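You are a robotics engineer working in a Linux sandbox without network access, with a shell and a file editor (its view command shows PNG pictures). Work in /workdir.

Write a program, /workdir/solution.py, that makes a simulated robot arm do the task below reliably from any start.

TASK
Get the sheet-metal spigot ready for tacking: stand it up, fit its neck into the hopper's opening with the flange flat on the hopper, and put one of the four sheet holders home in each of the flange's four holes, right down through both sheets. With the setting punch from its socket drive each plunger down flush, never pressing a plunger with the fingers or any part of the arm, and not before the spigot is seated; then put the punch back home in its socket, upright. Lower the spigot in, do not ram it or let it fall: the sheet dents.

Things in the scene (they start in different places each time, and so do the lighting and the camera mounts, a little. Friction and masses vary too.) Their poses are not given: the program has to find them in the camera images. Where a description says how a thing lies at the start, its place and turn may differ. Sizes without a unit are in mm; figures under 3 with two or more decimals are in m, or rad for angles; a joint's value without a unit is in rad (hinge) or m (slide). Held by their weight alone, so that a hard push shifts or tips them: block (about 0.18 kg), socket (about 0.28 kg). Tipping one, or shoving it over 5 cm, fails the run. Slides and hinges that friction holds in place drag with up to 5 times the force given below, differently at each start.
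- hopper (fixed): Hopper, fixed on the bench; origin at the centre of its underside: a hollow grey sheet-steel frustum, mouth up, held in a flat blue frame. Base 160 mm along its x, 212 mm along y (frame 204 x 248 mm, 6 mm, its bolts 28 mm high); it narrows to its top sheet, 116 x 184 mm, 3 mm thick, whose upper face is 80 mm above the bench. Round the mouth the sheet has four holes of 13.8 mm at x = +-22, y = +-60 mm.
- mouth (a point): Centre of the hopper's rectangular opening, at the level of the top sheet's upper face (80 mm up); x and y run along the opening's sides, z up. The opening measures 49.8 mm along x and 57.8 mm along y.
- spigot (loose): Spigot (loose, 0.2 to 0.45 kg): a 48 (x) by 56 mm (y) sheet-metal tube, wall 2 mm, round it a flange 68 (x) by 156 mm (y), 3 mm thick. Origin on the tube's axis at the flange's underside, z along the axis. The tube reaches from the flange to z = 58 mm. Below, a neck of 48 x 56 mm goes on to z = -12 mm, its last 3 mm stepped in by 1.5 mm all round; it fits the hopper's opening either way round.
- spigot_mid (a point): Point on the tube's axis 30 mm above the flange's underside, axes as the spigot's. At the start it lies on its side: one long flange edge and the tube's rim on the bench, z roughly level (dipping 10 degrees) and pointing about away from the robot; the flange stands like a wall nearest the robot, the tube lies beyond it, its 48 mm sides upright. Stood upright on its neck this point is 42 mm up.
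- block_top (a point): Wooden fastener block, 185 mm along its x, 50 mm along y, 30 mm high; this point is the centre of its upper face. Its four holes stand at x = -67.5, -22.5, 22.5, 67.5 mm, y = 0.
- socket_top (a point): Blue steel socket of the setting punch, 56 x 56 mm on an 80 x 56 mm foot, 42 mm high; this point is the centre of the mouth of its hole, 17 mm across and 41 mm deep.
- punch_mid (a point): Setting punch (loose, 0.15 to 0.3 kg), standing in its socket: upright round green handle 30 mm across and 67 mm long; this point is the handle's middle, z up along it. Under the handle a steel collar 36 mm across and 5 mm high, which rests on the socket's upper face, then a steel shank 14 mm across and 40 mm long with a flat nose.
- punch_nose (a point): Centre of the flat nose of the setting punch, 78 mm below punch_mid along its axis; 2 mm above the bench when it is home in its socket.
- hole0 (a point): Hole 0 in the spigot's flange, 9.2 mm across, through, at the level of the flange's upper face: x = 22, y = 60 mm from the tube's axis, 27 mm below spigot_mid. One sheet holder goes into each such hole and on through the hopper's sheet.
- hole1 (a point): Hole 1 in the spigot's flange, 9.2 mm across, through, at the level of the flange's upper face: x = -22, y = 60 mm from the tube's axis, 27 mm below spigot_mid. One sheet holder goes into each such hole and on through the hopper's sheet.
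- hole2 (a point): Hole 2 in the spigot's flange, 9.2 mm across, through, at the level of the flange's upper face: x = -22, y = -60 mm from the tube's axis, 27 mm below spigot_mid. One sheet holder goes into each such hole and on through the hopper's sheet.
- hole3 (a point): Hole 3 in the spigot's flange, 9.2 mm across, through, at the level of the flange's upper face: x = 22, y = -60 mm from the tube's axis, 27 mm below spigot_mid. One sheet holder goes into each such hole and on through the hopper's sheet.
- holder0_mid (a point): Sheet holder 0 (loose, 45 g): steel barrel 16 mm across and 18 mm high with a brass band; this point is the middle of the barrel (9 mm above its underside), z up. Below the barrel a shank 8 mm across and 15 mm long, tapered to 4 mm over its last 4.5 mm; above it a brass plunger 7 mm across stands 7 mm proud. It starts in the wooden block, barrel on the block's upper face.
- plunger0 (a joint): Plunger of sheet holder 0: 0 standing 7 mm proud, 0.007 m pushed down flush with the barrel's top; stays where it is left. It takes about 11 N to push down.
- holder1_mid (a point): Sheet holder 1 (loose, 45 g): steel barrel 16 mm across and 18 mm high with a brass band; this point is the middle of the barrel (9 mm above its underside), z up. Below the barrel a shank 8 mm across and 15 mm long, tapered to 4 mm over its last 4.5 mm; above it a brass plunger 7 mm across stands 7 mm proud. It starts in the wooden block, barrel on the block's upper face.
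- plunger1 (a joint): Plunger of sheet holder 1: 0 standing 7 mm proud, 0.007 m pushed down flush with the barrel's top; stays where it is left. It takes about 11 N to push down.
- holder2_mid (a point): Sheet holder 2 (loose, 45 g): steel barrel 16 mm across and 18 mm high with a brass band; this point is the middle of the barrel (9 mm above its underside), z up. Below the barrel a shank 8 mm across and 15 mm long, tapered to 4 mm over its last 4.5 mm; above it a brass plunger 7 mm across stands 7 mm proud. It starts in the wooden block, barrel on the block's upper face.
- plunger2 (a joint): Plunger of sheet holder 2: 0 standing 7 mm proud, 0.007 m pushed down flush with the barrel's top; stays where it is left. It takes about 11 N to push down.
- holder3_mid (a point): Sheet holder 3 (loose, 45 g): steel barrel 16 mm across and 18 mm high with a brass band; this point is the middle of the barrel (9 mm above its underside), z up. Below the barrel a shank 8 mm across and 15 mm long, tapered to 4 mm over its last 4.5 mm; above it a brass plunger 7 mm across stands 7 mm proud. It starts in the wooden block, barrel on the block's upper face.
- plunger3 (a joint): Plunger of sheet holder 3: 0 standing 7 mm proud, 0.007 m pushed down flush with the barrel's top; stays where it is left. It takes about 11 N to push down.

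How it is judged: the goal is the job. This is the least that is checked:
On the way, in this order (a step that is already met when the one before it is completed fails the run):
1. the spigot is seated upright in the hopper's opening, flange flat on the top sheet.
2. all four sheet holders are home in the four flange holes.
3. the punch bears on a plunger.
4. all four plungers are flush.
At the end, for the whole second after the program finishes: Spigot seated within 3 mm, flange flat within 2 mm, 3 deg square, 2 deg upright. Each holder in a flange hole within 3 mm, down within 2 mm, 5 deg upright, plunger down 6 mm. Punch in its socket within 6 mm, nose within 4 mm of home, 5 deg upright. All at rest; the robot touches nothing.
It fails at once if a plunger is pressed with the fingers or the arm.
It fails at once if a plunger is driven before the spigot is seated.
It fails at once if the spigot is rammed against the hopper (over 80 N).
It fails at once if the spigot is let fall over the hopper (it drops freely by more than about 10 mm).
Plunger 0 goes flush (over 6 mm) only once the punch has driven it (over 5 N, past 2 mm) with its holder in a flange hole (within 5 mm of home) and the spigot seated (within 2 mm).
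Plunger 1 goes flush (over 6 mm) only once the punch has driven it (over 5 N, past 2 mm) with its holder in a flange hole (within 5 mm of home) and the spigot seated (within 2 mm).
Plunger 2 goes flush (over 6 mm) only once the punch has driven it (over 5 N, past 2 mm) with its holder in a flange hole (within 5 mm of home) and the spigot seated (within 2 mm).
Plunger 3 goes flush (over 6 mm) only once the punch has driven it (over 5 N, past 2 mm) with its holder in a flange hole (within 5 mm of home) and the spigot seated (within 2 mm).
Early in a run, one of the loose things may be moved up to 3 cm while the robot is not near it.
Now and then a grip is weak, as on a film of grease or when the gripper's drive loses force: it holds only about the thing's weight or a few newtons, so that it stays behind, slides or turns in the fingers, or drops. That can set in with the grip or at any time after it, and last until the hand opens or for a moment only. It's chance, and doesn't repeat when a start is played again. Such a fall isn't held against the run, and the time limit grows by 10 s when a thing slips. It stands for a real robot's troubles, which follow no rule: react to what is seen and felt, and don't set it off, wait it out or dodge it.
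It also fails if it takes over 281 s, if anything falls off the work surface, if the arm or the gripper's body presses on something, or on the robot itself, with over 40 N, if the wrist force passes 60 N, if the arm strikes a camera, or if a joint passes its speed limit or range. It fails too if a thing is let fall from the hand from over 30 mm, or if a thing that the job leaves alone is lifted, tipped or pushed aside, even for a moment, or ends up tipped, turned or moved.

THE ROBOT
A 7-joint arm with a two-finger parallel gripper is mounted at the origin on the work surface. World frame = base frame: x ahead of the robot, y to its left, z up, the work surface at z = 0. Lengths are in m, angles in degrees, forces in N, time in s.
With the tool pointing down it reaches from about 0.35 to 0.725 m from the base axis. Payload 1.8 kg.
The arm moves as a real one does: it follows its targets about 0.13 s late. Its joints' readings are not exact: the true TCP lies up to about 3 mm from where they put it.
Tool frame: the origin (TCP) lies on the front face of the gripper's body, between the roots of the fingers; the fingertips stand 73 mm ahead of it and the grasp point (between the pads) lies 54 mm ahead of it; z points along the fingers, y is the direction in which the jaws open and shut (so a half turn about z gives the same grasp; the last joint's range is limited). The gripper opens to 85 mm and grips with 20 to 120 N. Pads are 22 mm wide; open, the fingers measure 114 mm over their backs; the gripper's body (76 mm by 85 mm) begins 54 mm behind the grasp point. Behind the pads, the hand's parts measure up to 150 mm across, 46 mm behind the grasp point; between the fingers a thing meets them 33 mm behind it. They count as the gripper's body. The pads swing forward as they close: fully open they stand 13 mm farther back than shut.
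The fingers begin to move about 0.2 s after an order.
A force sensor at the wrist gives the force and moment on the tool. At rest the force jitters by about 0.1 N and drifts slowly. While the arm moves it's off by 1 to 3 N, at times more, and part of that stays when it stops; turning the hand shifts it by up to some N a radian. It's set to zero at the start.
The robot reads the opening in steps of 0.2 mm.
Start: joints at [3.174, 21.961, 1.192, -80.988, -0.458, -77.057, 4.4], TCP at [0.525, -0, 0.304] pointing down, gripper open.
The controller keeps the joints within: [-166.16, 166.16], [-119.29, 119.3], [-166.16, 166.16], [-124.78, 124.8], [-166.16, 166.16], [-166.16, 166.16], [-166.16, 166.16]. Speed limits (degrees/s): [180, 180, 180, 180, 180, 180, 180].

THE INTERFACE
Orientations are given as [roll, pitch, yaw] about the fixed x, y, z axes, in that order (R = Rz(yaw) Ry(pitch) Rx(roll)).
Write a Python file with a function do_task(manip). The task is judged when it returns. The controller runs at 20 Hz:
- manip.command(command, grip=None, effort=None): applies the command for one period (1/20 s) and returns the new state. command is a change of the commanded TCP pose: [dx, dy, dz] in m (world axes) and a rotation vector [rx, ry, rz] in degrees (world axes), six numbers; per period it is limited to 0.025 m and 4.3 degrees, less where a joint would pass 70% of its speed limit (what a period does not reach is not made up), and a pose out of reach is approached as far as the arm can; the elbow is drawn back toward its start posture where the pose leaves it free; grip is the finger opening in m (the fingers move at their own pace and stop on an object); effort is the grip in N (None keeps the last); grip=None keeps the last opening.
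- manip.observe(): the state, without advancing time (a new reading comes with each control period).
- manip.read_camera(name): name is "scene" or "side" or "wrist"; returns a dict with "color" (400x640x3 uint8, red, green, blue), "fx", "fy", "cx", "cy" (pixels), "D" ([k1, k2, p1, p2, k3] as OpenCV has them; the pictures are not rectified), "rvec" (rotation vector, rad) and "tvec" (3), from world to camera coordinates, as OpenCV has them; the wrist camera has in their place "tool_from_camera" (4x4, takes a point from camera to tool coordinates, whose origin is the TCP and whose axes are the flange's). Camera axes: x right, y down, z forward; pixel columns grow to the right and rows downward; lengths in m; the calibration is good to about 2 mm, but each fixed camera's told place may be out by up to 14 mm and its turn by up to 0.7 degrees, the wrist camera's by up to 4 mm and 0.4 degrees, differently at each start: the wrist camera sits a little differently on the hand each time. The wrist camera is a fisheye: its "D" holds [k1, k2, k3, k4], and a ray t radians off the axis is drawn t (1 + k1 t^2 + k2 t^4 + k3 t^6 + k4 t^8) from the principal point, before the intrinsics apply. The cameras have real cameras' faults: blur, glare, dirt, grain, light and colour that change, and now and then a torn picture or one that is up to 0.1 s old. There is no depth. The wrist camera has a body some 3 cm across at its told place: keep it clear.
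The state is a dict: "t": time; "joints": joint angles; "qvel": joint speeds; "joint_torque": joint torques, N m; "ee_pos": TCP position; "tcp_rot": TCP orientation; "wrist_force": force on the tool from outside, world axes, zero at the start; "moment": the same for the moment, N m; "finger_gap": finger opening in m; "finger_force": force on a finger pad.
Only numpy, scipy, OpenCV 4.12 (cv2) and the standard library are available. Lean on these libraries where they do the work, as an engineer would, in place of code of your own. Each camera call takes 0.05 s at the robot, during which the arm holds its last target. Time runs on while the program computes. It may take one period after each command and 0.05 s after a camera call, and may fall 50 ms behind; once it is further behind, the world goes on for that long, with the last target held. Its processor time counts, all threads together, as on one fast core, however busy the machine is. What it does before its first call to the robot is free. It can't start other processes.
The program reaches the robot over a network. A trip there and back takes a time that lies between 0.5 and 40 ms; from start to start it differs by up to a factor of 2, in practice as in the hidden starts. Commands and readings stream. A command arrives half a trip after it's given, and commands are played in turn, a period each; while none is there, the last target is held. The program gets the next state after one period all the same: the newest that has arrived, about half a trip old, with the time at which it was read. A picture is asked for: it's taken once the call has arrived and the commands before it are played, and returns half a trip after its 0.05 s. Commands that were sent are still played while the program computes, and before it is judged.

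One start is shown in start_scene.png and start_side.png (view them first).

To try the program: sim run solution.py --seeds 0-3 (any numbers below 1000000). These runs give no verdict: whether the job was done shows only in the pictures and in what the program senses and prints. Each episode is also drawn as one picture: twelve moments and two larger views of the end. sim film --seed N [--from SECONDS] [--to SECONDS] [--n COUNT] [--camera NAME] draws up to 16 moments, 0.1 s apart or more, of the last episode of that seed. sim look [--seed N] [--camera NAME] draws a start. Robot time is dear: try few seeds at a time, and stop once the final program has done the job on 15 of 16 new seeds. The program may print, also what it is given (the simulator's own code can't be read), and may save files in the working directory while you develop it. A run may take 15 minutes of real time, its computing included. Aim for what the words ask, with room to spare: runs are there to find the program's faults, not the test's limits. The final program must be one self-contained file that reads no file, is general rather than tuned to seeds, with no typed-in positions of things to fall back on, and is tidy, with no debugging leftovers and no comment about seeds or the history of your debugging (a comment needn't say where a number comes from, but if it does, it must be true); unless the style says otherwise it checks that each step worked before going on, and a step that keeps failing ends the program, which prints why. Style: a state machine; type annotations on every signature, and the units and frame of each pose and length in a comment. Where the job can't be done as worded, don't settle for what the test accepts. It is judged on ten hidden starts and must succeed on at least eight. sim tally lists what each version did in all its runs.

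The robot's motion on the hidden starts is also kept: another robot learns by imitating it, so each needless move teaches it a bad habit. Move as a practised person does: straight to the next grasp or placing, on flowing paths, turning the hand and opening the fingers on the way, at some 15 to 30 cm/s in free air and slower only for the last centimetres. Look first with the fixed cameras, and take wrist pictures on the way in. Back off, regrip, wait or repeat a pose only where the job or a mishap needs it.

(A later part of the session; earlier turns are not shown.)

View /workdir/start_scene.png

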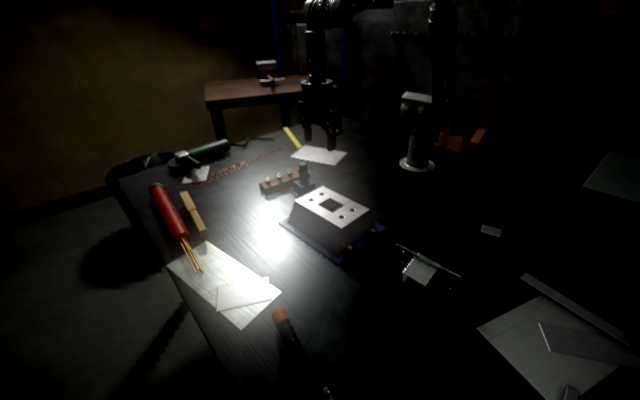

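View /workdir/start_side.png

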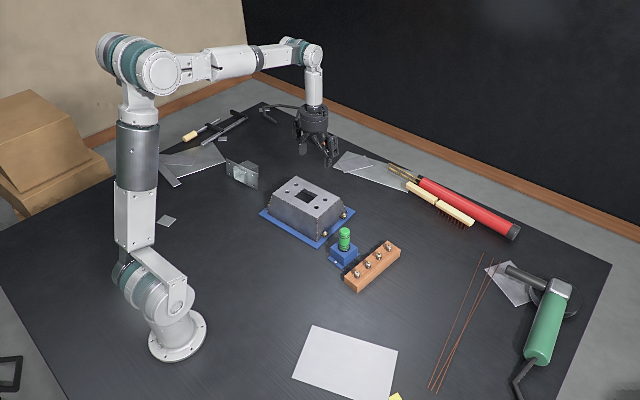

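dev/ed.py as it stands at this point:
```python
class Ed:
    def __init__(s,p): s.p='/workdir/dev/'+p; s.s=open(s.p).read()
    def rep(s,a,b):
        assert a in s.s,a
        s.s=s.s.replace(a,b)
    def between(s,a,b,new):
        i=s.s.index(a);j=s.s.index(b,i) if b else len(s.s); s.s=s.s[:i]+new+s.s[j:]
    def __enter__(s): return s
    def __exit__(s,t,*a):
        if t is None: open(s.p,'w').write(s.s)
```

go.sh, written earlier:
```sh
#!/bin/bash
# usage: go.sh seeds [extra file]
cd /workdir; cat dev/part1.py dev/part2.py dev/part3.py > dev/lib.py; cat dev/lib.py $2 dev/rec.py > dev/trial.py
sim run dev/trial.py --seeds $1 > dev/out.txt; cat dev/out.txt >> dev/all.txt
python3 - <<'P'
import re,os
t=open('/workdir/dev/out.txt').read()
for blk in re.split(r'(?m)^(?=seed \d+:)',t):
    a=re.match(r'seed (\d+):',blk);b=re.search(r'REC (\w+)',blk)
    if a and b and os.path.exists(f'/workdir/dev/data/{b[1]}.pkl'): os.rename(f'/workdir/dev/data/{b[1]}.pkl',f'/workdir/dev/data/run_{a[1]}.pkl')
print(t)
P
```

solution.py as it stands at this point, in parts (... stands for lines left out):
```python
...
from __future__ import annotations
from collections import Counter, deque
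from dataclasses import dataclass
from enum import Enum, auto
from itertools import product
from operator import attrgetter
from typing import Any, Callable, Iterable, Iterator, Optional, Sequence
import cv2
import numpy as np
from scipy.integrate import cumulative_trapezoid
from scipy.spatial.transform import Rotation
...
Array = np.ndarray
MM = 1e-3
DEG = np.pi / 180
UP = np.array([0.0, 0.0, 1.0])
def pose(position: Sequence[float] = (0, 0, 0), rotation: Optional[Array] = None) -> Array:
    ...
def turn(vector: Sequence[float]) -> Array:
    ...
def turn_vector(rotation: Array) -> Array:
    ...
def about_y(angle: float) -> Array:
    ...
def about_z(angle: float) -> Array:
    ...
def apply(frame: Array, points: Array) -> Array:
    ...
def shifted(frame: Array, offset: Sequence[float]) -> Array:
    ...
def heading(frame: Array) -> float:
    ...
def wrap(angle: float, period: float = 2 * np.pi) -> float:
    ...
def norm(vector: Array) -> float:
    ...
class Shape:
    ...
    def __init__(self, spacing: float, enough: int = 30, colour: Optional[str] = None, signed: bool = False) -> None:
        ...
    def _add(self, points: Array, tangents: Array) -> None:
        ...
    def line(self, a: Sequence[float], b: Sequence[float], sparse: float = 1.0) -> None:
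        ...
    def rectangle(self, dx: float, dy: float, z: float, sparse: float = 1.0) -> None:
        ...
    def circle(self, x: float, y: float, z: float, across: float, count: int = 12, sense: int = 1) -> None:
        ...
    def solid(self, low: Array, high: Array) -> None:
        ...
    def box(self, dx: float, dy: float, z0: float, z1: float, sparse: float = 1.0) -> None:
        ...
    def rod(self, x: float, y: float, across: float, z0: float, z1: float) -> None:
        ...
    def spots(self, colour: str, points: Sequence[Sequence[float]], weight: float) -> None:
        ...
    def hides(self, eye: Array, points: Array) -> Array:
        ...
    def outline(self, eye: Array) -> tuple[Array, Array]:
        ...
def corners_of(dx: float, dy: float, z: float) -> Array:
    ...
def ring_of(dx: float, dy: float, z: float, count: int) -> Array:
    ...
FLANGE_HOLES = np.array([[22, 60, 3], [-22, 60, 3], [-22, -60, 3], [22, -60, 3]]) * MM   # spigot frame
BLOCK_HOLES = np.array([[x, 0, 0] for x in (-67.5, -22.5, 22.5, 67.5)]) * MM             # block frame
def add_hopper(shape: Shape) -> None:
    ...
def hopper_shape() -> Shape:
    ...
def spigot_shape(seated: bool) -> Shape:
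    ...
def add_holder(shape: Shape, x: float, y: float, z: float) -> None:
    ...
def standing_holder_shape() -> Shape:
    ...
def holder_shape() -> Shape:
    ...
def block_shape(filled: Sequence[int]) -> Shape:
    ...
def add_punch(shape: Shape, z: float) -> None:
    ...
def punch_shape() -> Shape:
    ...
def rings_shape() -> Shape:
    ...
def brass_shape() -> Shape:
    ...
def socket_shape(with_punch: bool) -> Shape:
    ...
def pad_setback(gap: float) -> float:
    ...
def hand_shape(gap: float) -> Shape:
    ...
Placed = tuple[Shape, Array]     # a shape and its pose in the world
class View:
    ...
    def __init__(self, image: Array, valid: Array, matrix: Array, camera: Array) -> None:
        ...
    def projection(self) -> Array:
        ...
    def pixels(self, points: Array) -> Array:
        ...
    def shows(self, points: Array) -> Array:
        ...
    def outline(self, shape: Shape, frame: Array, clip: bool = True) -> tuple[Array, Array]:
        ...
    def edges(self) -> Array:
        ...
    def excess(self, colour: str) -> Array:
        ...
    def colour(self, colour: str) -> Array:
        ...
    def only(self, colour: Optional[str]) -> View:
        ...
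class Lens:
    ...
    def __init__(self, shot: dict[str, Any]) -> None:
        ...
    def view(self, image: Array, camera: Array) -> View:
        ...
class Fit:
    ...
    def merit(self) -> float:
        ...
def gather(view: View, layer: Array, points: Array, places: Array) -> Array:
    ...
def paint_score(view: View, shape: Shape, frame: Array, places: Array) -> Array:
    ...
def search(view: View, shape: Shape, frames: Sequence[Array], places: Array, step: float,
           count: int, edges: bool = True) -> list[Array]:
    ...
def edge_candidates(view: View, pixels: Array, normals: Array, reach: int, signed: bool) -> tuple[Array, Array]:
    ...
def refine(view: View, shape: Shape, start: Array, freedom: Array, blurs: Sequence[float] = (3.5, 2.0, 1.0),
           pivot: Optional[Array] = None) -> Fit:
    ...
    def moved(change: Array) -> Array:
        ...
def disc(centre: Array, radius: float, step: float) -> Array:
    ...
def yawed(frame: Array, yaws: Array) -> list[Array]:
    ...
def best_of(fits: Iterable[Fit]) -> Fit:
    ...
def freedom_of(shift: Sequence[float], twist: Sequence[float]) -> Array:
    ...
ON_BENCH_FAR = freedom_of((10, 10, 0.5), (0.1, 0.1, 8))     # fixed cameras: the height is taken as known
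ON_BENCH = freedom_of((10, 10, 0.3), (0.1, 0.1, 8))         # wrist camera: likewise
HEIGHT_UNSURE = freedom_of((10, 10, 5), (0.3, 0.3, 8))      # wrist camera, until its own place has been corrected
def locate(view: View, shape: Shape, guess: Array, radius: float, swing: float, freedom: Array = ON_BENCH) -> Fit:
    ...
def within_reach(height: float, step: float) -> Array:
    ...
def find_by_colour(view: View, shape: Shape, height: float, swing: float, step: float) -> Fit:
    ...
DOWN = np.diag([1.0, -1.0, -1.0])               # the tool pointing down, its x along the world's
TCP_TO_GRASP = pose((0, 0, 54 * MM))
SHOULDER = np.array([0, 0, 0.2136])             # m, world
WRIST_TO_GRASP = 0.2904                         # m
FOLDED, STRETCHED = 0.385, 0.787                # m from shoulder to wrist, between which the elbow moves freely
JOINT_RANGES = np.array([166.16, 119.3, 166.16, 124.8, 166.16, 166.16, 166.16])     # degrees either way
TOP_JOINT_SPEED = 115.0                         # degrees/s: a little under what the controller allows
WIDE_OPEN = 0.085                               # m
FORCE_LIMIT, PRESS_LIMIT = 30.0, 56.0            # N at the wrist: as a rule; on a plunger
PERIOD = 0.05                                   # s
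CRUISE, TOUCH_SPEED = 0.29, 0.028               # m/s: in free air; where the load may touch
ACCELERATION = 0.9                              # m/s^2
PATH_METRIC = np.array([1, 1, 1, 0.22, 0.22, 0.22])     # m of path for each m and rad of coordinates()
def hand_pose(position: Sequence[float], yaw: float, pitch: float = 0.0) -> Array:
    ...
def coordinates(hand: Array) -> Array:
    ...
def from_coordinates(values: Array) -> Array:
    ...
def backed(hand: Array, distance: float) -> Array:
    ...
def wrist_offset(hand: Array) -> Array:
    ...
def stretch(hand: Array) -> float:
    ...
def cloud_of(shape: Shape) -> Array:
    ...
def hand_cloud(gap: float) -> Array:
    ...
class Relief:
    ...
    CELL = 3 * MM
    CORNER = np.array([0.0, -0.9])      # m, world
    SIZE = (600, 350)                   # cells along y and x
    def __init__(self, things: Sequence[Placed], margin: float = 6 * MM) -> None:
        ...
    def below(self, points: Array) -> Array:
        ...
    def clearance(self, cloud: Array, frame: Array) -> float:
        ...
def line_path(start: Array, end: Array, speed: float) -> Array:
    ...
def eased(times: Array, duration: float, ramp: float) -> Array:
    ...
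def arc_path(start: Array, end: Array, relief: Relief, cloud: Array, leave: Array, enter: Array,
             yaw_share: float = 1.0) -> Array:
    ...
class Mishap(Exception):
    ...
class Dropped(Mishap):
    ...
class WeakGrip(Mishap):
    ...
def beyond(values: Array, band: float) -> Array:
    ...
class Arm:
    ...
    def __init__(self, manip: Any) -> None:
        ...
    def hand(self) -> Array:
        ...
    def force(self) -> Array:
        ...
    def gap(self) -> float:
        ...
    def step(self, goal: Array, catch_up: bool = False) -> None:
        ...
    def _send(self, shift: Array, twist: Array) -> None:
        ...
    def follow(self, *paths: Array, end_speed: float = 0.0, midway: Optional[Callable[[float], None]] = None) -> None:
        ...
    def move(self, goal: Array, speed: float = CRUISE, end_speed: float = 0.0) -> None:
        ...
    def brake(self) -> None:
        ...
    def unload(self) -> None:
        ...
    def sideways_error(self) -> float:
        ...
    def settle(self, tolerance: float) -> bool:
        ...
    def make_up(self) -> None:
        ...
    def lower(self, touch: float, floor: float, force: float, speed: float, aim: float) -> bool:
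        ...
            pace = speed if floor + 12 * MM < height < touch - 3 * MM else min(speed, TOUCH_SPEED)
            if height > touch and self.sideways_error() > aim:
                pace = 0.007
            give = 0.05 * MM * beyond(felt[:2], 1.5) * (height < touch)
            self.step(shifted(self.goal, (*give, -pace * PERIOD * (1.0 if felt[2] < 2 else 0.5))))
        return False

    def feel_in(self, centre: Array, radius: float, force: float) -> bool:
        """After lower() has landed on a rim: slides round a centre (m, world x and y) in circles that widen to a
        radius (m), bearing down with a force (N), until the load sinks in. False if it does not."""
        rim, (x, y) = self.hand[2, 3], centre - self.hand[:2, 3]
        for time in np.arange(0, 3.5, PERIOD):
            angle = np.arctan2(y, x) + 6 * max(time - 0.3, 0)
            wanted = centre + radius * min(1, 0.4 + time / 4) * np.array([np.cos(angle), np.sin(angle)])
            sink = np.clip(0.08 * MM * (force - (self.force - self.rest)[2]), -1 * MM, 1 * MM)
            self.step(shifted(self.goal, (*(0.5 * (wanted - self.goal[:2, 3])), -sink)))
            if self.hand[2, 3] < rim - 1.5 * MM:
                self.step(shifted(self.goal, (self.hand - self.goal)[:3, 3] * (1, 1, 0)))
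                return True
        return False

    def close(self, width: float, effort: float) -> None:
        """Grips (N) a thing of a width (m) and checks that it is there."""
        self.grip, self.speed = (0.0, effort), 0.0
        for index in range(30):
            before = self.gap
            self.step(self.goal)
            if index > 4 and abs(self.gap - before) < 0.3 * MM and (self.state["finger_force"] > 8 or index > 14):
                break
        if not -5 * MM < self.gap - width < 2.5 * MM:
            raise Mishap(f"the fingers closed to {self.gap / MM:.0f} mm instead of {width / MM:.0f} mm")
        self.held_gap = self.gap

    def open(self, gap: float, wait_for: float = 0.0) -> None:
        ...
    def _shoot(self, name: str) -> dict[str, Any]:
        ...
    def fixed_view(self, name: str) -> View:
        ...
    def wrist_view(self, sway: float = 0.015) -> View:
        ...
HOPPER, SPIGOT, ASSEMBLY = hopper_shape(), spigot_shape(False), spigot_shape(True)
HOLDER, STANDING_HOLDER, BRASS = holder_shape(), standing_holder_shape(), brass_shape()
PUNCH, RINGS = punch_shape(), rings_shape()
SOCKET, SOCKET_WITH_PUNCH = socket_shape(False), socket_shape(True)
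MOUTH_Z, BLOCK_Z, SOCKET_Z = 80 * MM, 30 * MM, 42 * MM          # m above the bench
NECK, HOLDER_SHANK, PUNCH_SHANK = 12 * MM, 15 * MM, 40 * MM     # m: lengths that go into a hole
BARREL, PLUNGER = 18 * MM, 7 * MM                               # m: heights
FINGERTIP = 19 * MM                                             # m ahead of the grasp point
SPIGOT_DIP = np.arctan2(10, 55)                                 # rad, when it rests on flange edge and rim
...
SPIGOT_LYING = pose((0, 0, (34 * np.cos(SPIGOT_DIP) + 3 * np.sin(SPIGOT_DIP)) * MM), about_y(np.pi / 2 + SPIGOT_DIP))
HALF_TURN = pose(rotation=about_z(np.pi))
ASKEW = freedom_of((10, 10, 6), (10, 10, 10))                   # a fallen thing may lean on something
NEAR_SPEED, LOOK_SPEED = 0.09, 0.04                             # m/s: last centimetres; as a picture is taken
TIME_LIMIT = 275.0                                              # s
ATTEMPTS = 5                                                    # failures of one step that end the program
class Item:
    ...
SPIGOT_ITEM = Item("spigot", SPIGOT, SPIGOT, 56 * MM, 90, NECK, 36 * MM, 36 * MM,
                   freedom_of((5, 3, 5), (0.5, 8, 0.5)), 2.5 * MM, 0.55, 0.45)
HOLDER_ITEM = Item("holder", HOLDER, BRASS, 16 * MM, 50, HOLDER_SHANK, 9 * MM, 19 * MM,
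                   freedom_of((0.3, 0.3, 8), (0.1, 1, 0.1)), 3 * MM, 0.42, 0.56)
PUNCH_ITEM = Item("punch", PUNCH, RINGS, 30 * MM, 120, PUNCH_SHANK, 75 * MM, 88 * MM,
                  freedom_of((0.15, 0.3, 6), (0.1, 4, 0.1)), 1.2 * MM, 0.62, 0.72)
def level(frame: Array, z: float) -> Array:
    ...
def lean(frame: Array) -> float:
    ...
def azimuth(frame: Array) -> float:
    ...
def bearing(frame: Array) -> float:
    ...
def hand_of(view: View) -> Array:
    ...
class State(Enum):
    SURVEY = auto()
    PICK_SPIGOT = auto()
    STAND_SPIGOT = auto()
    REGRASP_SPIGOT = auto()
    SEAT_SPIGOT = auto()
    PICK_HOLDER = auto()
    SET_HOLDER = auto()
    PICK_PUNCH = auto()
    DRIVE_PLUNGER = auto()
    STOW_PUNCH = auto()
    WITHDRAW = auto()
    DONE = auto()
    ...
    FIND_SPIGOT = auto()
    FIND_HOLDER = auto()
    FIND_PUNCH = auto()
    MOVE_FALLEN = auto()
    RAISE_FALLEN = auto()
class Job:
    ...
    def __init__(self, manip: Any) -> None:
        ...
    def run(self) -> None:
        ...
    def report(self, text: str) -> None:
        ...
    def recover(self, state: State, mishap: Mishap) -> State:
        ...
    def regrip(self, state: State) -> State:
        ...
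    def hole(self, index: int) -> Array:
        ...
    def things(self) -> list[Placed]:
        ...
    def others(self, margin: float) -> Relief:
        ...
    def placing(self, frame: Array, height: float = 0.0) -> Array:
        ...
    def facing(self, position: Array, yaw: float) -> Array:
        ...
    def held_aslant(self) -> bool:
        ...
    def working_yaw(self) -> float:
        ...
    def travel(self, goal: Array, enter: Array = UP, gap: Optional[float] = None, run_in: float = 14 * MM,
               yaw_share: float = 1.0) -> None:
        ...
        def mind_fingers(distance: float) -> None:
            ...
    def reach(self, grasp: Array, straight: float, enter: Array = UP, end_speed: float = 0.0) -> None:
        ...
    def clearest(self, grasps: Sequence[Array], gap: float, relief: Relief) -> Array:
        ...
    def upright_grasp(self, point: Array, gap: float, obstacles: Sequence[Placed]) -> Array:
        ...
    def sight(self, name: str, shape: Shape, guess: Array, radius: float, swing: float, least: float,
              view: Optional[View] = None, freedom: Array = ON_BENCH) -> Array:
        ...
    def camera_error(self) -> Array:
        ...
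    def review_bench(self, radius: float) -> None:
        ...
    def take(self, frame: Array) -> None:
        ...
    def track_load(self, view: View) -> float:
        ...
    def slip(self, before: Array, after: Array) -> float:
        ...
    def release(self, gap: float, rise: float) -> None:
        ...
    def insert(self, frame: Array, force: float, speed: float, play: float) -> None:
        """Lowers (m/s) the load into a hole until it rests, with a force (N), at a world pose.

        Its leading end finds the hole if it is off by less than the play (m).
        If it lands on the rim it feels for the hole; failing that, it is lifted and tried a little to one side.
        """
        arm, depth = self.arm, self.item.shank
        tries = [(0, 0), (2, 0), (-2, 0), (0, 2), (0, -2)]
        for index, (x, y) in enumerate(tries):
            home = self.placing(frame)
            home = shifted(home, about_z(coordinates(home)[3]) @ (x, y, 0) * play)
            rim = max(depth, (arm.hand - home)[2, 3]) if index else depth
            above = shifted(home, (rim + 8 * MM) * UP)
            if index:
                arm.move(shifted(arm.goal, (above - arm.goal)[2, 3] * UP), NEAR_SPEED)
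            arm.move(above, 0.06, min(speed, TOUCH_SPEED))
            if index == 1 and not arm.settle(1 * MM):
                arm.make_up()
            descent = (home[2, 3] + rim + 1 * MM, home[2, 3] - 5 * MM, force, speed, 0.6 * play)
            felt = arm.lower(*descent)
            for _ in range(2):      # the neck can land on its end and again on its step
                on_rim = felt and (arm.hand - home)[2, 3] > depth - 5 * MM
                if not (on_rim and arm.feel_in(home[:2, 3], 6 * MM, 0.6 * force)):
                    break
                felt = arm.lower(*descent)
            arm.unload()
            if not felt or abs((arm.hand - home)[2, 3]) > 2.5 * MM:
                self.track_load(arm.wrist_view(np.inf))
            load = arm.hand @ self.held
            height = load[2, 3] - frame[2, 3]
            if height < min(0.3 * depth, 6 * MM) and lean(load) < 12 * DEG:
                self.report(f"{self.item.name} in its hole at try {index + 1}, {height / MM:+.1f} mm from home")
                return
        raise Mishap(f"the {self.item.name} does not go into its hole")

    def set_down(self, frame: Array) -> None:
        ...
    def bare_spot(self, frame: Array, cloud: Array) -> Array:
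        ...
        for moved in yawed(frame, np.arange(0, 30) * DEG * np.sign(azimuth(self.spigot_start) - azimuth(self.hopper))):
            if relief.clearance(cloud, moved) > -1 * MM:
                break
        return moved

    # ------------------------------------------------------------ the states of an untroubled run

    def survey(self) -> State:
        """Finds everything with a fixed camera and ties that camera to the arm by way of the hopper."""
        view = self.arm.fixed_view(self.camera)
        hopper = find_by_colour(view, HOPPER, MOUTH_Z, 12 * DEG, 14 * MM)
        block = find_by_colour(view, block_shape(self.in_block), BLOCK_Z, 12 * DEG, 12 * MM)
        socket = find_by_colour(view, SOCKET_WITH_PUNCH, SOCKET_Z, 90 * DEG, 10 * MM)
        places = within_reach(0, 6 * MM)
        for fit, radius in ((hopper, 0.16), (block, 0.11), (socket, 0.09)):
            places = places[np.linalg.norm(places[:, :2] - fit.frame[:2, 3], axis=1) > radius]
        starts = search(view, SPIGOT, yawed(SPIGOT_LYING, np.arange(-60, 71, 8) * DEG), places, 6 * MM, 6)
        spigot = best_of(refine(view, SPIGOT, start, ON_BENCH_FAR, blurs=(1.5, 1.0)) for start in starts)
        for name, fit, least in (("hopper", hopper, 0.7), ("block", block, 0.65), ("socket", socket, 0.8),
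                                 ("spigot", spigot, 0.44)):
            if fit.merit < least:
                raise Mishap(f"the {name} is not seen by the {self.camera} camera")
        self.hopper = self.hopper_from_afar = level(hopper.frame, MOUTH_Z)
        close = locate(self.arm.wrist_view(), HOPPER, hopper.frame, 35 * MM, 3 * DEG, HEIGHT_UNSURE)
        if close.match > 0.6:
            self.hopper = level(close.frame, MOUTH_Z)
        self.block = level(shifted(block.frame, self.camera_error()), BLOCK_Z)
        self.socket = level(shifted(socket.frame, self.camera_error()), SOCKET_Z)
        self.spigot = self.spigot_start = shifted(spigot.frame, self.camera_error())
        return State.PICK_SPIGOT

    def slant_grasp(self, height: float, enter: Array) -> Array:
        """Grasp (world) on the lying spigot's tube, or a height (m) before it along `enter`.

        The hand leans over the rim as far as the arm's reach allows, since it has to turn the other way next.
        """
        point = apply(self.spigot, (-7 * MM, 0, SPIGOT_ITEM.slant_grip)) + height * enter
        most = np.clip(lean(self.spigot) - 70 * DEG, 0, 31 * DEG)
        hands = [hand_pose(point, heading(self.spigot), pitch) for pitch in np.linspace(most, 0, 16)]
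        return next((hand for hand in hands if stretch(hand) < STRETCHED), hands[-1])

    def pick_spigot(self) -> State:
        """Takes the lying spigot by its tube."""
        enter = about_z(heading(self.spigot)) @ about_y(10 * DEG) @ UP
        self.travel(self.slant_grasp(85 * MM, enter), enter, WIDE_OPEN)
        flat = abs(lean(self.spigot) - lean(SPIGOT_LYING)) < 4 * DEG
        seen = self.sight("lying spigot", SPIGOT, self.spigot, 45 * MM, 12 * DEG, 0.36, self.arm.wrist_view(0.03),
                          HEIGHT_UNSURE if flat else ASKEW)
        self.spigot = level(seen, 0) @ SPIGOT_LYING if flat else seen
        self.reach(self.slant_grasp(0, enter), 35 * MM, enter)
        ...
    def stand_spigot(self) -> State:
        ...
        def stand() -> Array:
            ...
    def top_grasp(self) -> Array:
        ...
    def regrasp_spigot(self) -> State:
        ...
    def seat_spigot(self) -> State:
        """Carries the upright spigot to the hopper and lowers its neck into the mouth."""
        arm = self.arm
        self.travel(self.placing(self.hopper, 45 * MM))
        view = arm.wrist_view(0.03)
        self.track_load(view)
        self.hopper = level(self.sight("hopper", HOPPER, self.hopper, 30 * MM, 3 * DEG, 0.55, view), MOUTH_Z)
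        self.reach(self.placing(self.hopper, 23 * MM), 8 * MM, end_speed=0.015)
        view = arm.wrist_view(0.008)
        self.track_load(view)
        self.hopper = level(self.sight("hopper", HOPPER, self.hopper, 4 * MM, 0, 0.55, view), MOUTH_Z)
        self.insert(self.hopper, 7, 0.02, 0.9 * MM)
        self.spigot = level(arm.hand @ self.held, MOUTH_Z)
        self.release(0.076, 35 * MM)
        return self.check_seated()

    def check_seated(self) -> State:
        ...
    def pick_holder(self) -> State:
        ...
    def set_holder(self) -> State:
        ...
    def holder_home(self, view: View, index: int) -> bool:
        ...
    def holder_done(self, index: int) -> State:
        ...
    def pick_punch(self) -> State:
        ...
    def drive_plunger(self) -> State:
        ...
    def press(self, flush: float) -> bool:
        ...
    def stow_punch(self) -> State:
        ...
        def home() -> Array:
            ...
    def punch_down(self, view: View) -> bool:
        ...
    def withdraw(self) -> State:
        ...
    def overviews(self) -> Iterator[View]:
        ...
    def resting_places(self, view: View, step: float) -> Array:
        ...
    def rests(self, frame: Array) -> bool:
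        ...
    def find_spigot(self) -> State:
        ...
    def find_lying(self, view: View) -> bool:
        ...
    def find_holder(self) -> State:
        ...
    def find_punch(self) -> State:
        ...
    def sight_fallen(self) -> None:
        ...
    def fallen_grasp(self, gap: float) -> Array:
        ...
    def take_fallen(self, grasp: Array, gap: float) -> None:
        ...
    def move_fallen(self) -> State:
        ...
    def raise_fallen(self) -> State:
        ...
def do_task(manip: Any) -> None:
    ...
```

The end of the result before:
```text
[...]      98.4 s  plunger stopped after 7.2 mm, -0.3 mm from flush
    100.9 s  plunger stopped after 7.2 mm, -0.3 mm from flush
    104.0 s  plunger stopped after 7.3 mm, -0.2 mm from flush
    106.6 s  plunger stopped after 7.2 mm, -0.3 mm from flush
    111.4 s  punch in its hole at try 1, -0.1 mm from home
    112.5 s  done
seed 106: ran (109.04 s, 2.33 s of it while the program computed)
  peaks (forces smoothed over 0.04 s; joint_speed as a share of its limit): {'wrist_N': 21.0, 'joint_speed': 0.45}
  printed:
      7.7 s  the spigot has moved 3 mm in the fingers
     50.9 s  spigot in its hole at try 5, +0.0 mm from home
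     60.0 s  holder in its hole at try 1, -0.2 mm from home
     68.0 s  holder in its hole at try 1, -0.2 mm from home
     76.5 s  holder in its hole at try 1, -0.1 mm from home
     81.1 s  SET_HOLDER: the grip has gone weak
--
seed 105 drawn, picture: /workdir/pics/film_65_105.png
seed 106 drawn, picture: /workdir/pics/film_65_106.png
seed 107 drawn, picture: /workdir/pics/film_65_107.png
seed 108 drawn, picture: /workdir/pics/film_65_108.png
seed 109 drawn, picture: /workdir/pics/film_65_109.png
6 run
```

```bash
cd /workdir/dev && cp ../solution.py solution_A.py && python3 - <<'P'
from ed import Ed
with Ed('part2.py') as e:
    e.between("    def feel_in(","    def close(",'''    def feel_in(self, centre: Array, radius: float, force: float, confined: bool) -> bool:
        """After lower() has landed on a rim: slides to and fro through a centre (m, world x and y), bearing down
        with a force (N), until the load sinks in. False if it does not.

        The strokes turn and widen to a radius (m). If the load's tip is confined in the hole, the walls show where
        the centre really is.
        """
        rim, (x, y) = self.hand[2, 3], centre - self.hand[:2, 3]
        for time in np.arange(0, 4.5, PERIOD):
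            angle, stroke = np.arctan2(y, x) + time, radius * min(1, 0.5 + time / 6) * np.sin(5 * time)
            centre = centre + 0.04 * confined * (self.hand[:2, 3] - centre)
            wanted = centre + stroke * np.array([np.cos(angle), np.sin(angle)])
            sink = np.clip(0.08 * MM * (force - (self.force - self.rest)[2]), -1 * MM, 1 * MM)
            self.step(shifted(self.goal, (*(0.5 * (wanted - self.goal[:2, 3])), -sink)))
            if self.hand[2, 3] < rim - 1.5 * MM:
                break
        self.step(shifted(self.goal, (self.hand - self.goal)[:3, 3] * (1, 1, 0)))
        return self.hand[2, 3] < rim - 1.5 * MM

''')
with Ed('part3.py') as e:
    e.rep('''                on_rim = felt and (arm.hand - home)[2, 3] > depth - 5 * MM
                if not (on_rim and arm.feel_in(home[:2, 3], 6 * MM, 0.6 * force)):
''','''                sunk = depth - (arm.hand - home)[2, 3]
                if not (felt and sunk < 5 * MM and arm.feel_in(home[:2, 3], 6 * MM, 0.6 * force, sunk > 1.5 * MM)):
''')
    e.rep('''        self.hopper = level(self.sight("hopper", HOPPER, self.hopper, 4 * MM, 0, 0.55, view), MOUTH_Z)
''','''        view.blockers.append((SPIGOT, hand_of(view) @ self.held))
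        closer = refine(view, HOPPER, self.hopper, freedom_of((1.5, 1.5, 0.3), (0.1, 0.1, 0.5)), (2, 1.5, 1))
        show("closer", closer, self.hopper)
        if closer.merit > 0.55 and norm((closer.frame - self.hopper)[:2, 3]) < 2.5 * MM:
            self.hopper = level(closer.frame, MOUTH_Z)
''')
    e.between("    def survey(","    def slant_grasp(",'''    def survey(self) -> State:
        """Finds everything with a fixed camera and ties that camera to the arm by way of the hopper."""
        afar, above = self.arm.fixed_view(self.camera), self.arm.wrist_view()
        hopper = find_by_colour(afar, HOPPER, MOUTH_Z, 12 * DEG, 14 * MM)
        show("hopper first", hopper, pose())
        if hopper.merit < 0.7:
            raise Mishap(f"the hopper is not seen by the {self.camera} camera")
        self.hopper = self.hopper_from_afar = level(hopper.frame, MOUTH_Z)
        close = locate(above, HOPPER, hopper.frame, 35 * MM, 3 * DEG, HEIGHT_UNSURE)
        show("hopper start", close, self.hopper)
        if close.match > 0.6:
            self.hopper = level(close.frame, MOUTH_Z)
        error = self.camera_error()

        def find(name: str, shape: Shape, height: float, swing: float, step: float, least: float) -> Array:
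            """World pose (m) of a small thing; the wrist camera sees it less well than the side camera does, but
            better than the scene camera."""
            for view in (afar, above) if self.camera == "side" else (above, afar):
                fit = find_by_colour(view, shape, height, swing, step)
                show(name + " first", fit, pose())
                if fit.merit >= least:
                    return level(shifted(fit.frame, error * (view is afar)), height)
            raise Mishap(f"the {name} is not seen by the {self.camera} camera")

        self.block = find("block", block_shape(self.in_block), BLOCK_Z, 12 * DEG, 12 * MM, 0.65)
        self.socket = find("socket", SOCKET_WITH_PUNCH, SOCKET_Z, 90 * DEG, 10 * MM, 0.8)
        places = within_reach(0, 6 * MM)
        for frame, radius in ((self.hopper, 0.16), (self.block, 0.11), (self.socket, 0.09)):
            places = places[np.linalg.norm((places + error - frame[:3, 3])[:, :2], axis=1) > radius]
        starts = search(afar, SPIGOT, yawed(SPIGOT_LYING, np.arange(-60, 71, 8) * DEG), places, 6 * MM, 6)
        spigot = best_of(refine(afar, SPIGOT, start, ON_BENCH_FAR, blurs=(1.5, 1.0)) for start in starts)
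        show("spigot first", spigot, pose())
        if spigot.merit < 0.44:
            raise Mishap(f"the spigot is not seen by the {self.camera} camera")
        self.spigot = self.spigot_start = shifted(spigot.frame, error)
        return State.PICK_SPIGOT

''')
P
cat > seat_only.py <<'P'

Job.pick_holder=lambda self: State.DONE
P
cd /workdir; bash dev/go.sh 104-106 dev/seat_only.py | cut -c1-170 | grep -v "^        load"
```

```text
seed 104: ran (21.67 s, 1.95 s of it while the program computed)
  peaks (forces smoothed over 0.04 s; joint_speed as a share of its limit): {'wrist_N': 9.24, 'joint_speed': 0.59}
  printed:
        0.0 SURVEY
        hopper first [569.9 -35.5  80. ] [ -0.   -0.  -12.7] m0.74 n164 p0.18
        hopper start [19.8  0.9 -0.2] [-0.2  0.  -0. ] m0.96 n191 p0.65
        block first [151.2 734.3  30. ] [ 0.  -0.  73.8] m0.35 n115 p0.29
        block first [549.7 -20.1  29.8] [ 0.   0.  77.3] m0.38 n266 p0.32
      0.1 s  SURVEY: the block is not seen by the side camera
        0.1 SURVEY
        0.1 SURVEY
        hopper first [590.  -30.2  80. ] [ -0.    0.  -13.2] m0.76 n154 p0.86
        hopper start [-0.3 -4.4 -0.2] [-0.2  0.   0.5] m0.96 n191 p0.65
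        block first [562.3 -22.8  30.1] [-0.   0.  74.6] m0.34 n229 p0.40
        block first [ 475.1 -361.2   29.9] [-0.   0.   5.2] m0.42 n121 p0.88
        socket first [ 527.6 -227.5   42. ] [0.  0.  0.4] m0.35 n178 p1.36
        socket first [ 519.3 -254.2   42. ] [  0.   -0.  -95.6] m0.43 n78 p1.60
        spigot first [419.9 265.3  34. ] [-10.5  99.9   8.8] m0.57 n161 p0.00
        0.7 PICK_SPIGOT
        lying spigot [-1.2 -0.6 -2.1] [-0.1  0.2 -0.3] m0.60 n284 p0.00
        taken [ 0.  -0.1 -0.6] [-0.  -0.   0.1] m0.55 n132 p0.00
        5.6 STAND_SPIGOT
        set down [455.48 267.76   8.98] [ 78.  66. -27. -90. -39. -69. 142.]
        11.4 REGRASP_SPIGOT
        standing spigot [-0.   0.7 -1. ] [ 0.4  0.4 -0. ] m0.72 n200 p0.00
        taken [-0.2 -0.4 -1.3] [0.  0.4 0. ] m0.72 n205 p0.00
        camera [-0.   -0.23 -1.26]
        12.2 SEAT_SPIGOT
        hopper [-0.7  0.4 -0.2] [0.  0.1 0.1] m0.82 n86 p0.36
        closer [-0.3 -1.1 -0.1] [0.  0.1 0.1] m0.56 n66 p0.28
        insert 0 True [ 0.72 -0.22  8.68]
        felt in True [-0.07  1.98 -0.17]
     19.8 s  spigot in its hole at try 1, -0.2 mm from home
        seated spigot [-0.5 -0.2 -0.3] [-0.2  0.3  0.1] m0.65 n217 p0.00
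        block afar [ 0.3 -1.5  0. ] [-0.   0.   6.8] m0.45 n117 p0.70
        socket afar [-2.1  0.   0. ] [0.  0.  5.1] m0.42 n78 p1.50
        20.3 PICK_HOLDER
     20.3 s  done
    REC r11a036
seed 105: ran (19.46 s, 1.13 s of it while the program computed)
  peaks (forces smoothed over 0.04 s; joint_speed as a share of its limit): {'wrist_N': 6.57, 'joint_speed': 0.58}
  printed:
        0.0 SURVEY
        hopper first [669.2 -39.6  80. ] [ 0.  -0.   0.2] m0.82 n150 p0.81
        hopper start [ 6.8 12.4 -0.5] [-0.  -0.2  0.5] m0.93 n85 p0.58
        block first [ 579.4 -304.    30. ] [-0.  -0.  19.4] m0.62 n148 p1.00
        socket first [ 590.4 -400.7   42. ] [ 0.   0.  -0.3] m0.71 n101 p1.34
        spigot first [366.7 282.7  34. ] [-21.5  98.6  18. ] m0.69 n95 p0.00
        0.1 PICK_SPIGOT
        lying spigot [ 6.4 20.7 -3.2] [0.  0.3 0.9] m0.61 n282 p0.00
        taken [ 1.6 -4.5 -2.2] [-0.1  0.3  0.2] m0.60 n139 p0.00
        5.2 STAND_SPIGOT
        set down [414.61 332.04  11.62] [ 87.  66. -28. -89. -39. -69. 141.]
        10.9 REGRASP_SPIGOT
        standing spigot [-0.8 -5.3 -1.3] [0.5 0.3 0.1] m0.67 n220 p0.00
        taken [-3.4 -3.4 -1.7] [0.1 0.2 0.2] m0.72 n223 p0.00
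        camera [-0.   -4.73 -1.73]
        11.7 SEAT_SPIGOT
        hopper [-1.2  3.4 -0. ] [0. 0. 0.] m0.71 n78 p0.51
        closer [ 0.8 -0.6  0.2] [-0. -0. -0.] m0.78 n75 p0.50
        insert 0 True [ 0.4  -0.03 -0.35]
     17.5 s  spigot in its hole at try 1, -0.4 mm from home
        seated spigot [-0.4 -0.4 -0.6] [-0.1 -0.1  0.2] m0.69 n219 p0.00
        block afar [-0.4  2.8  0. ] [-0. -0. -0.] m0.62 n149 p0.97
        socket afar [-0.6  2.6  0. ] [-0.   0.   0.2] m0.69 n99 p1.23
        18.0 PICK_HOLDER
     18.0 s  done
    REC rd91e85
seed 106: ran (18.53 s, 1.15 s of it while the program computed)
  peaks (forces smoothed over 0.04 s; joint_speed as a share of its limit): {'wrist_N': 7.87, 'joint_speed': 0.47}
  printed:
        0.0 SURVEY
        hopper first [595.6  -5.7  80. ] [-0.  -0.  -0.7] m0.92 n151 p0.81
        hopper start [ 8.7  5.  -0.3] [-0.   0.  -0.6] m0.97 n163 p0.64
        block first [ 523.2 -308.4   30. ] [  0.   -0.  -16.5] m0.69 n182 p1.00
        socket first [ 505.5 -204.6   42. ] [ -0.   -0.  -16.9] m0.74 n99 p1.52
        spigot first [514.5 333.2  34. ] [ 21.9  98.5 -18.3] m0.59 n86 p0.00
        0.1 PICK_SPIGOT
        lying spigot [-0.2  6.7 -2.9] [ 0.2  0.2 -0.3] m0.61 n280 p0.00
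        taken [-1.4 -1.2 -2. ] [ 0.1 -0.1 -0.2] m0.58 n136 p0.00
        4.8 STAND_SPIGOT
        set down [556.78 329.78  11.23] [ 68.  73. -25. -66. -42. -78. 131.]
        10.2 REGRASP_SPIGOT
        standing spigot [ 0.4 -1.1 -1.1] [ 0.5  0.1 -0. ] m0.73 n207 p0.00
        taken [-0.9 -1.8 -1.3] [ 0.1  0.1 -0. ] m0.76 n217 p0.00
        camera [-0.   -1.75 -1.27]
        11.0 SEAT_SPIGOT
        hopper [-0.2  0.6 -0.3] [0.  0.1 0.1] m0.80 n86 p0.43
        closer [-0.   0.8  0.2] [-0.  -0.  -0.1] m0.89 n64 p0.49
        insert 0 True [ 0.42 -0.01  0.07]
     16.6 s  spigot in its hole at try 1, +0.1 mm from home
        seated spigot [-0.9 -0.4 -0.8] [ 0.5  0.2 -0.3] m0.62 n223 p0.00
        block afar [ 0.1  1.2 -0. ] [ 0.  -0.  -0.1] m0.68 n181 p1.00
        socket afar [-0.3  1.4  0. ] [-0.   0.   0.8] m0.74 n101 p1.52
        17.1 PICK_HOLDER
     17.1 s  done
    REC r3a04b2
seed 104 drawn, picture: /workdir/pics/film_71_104.png
seed 105 drawn, picture: /workdir/pics/film_71_105.png
seed 106 drawn, picture: /workdir/pics/film_71_106.png
3 run
```

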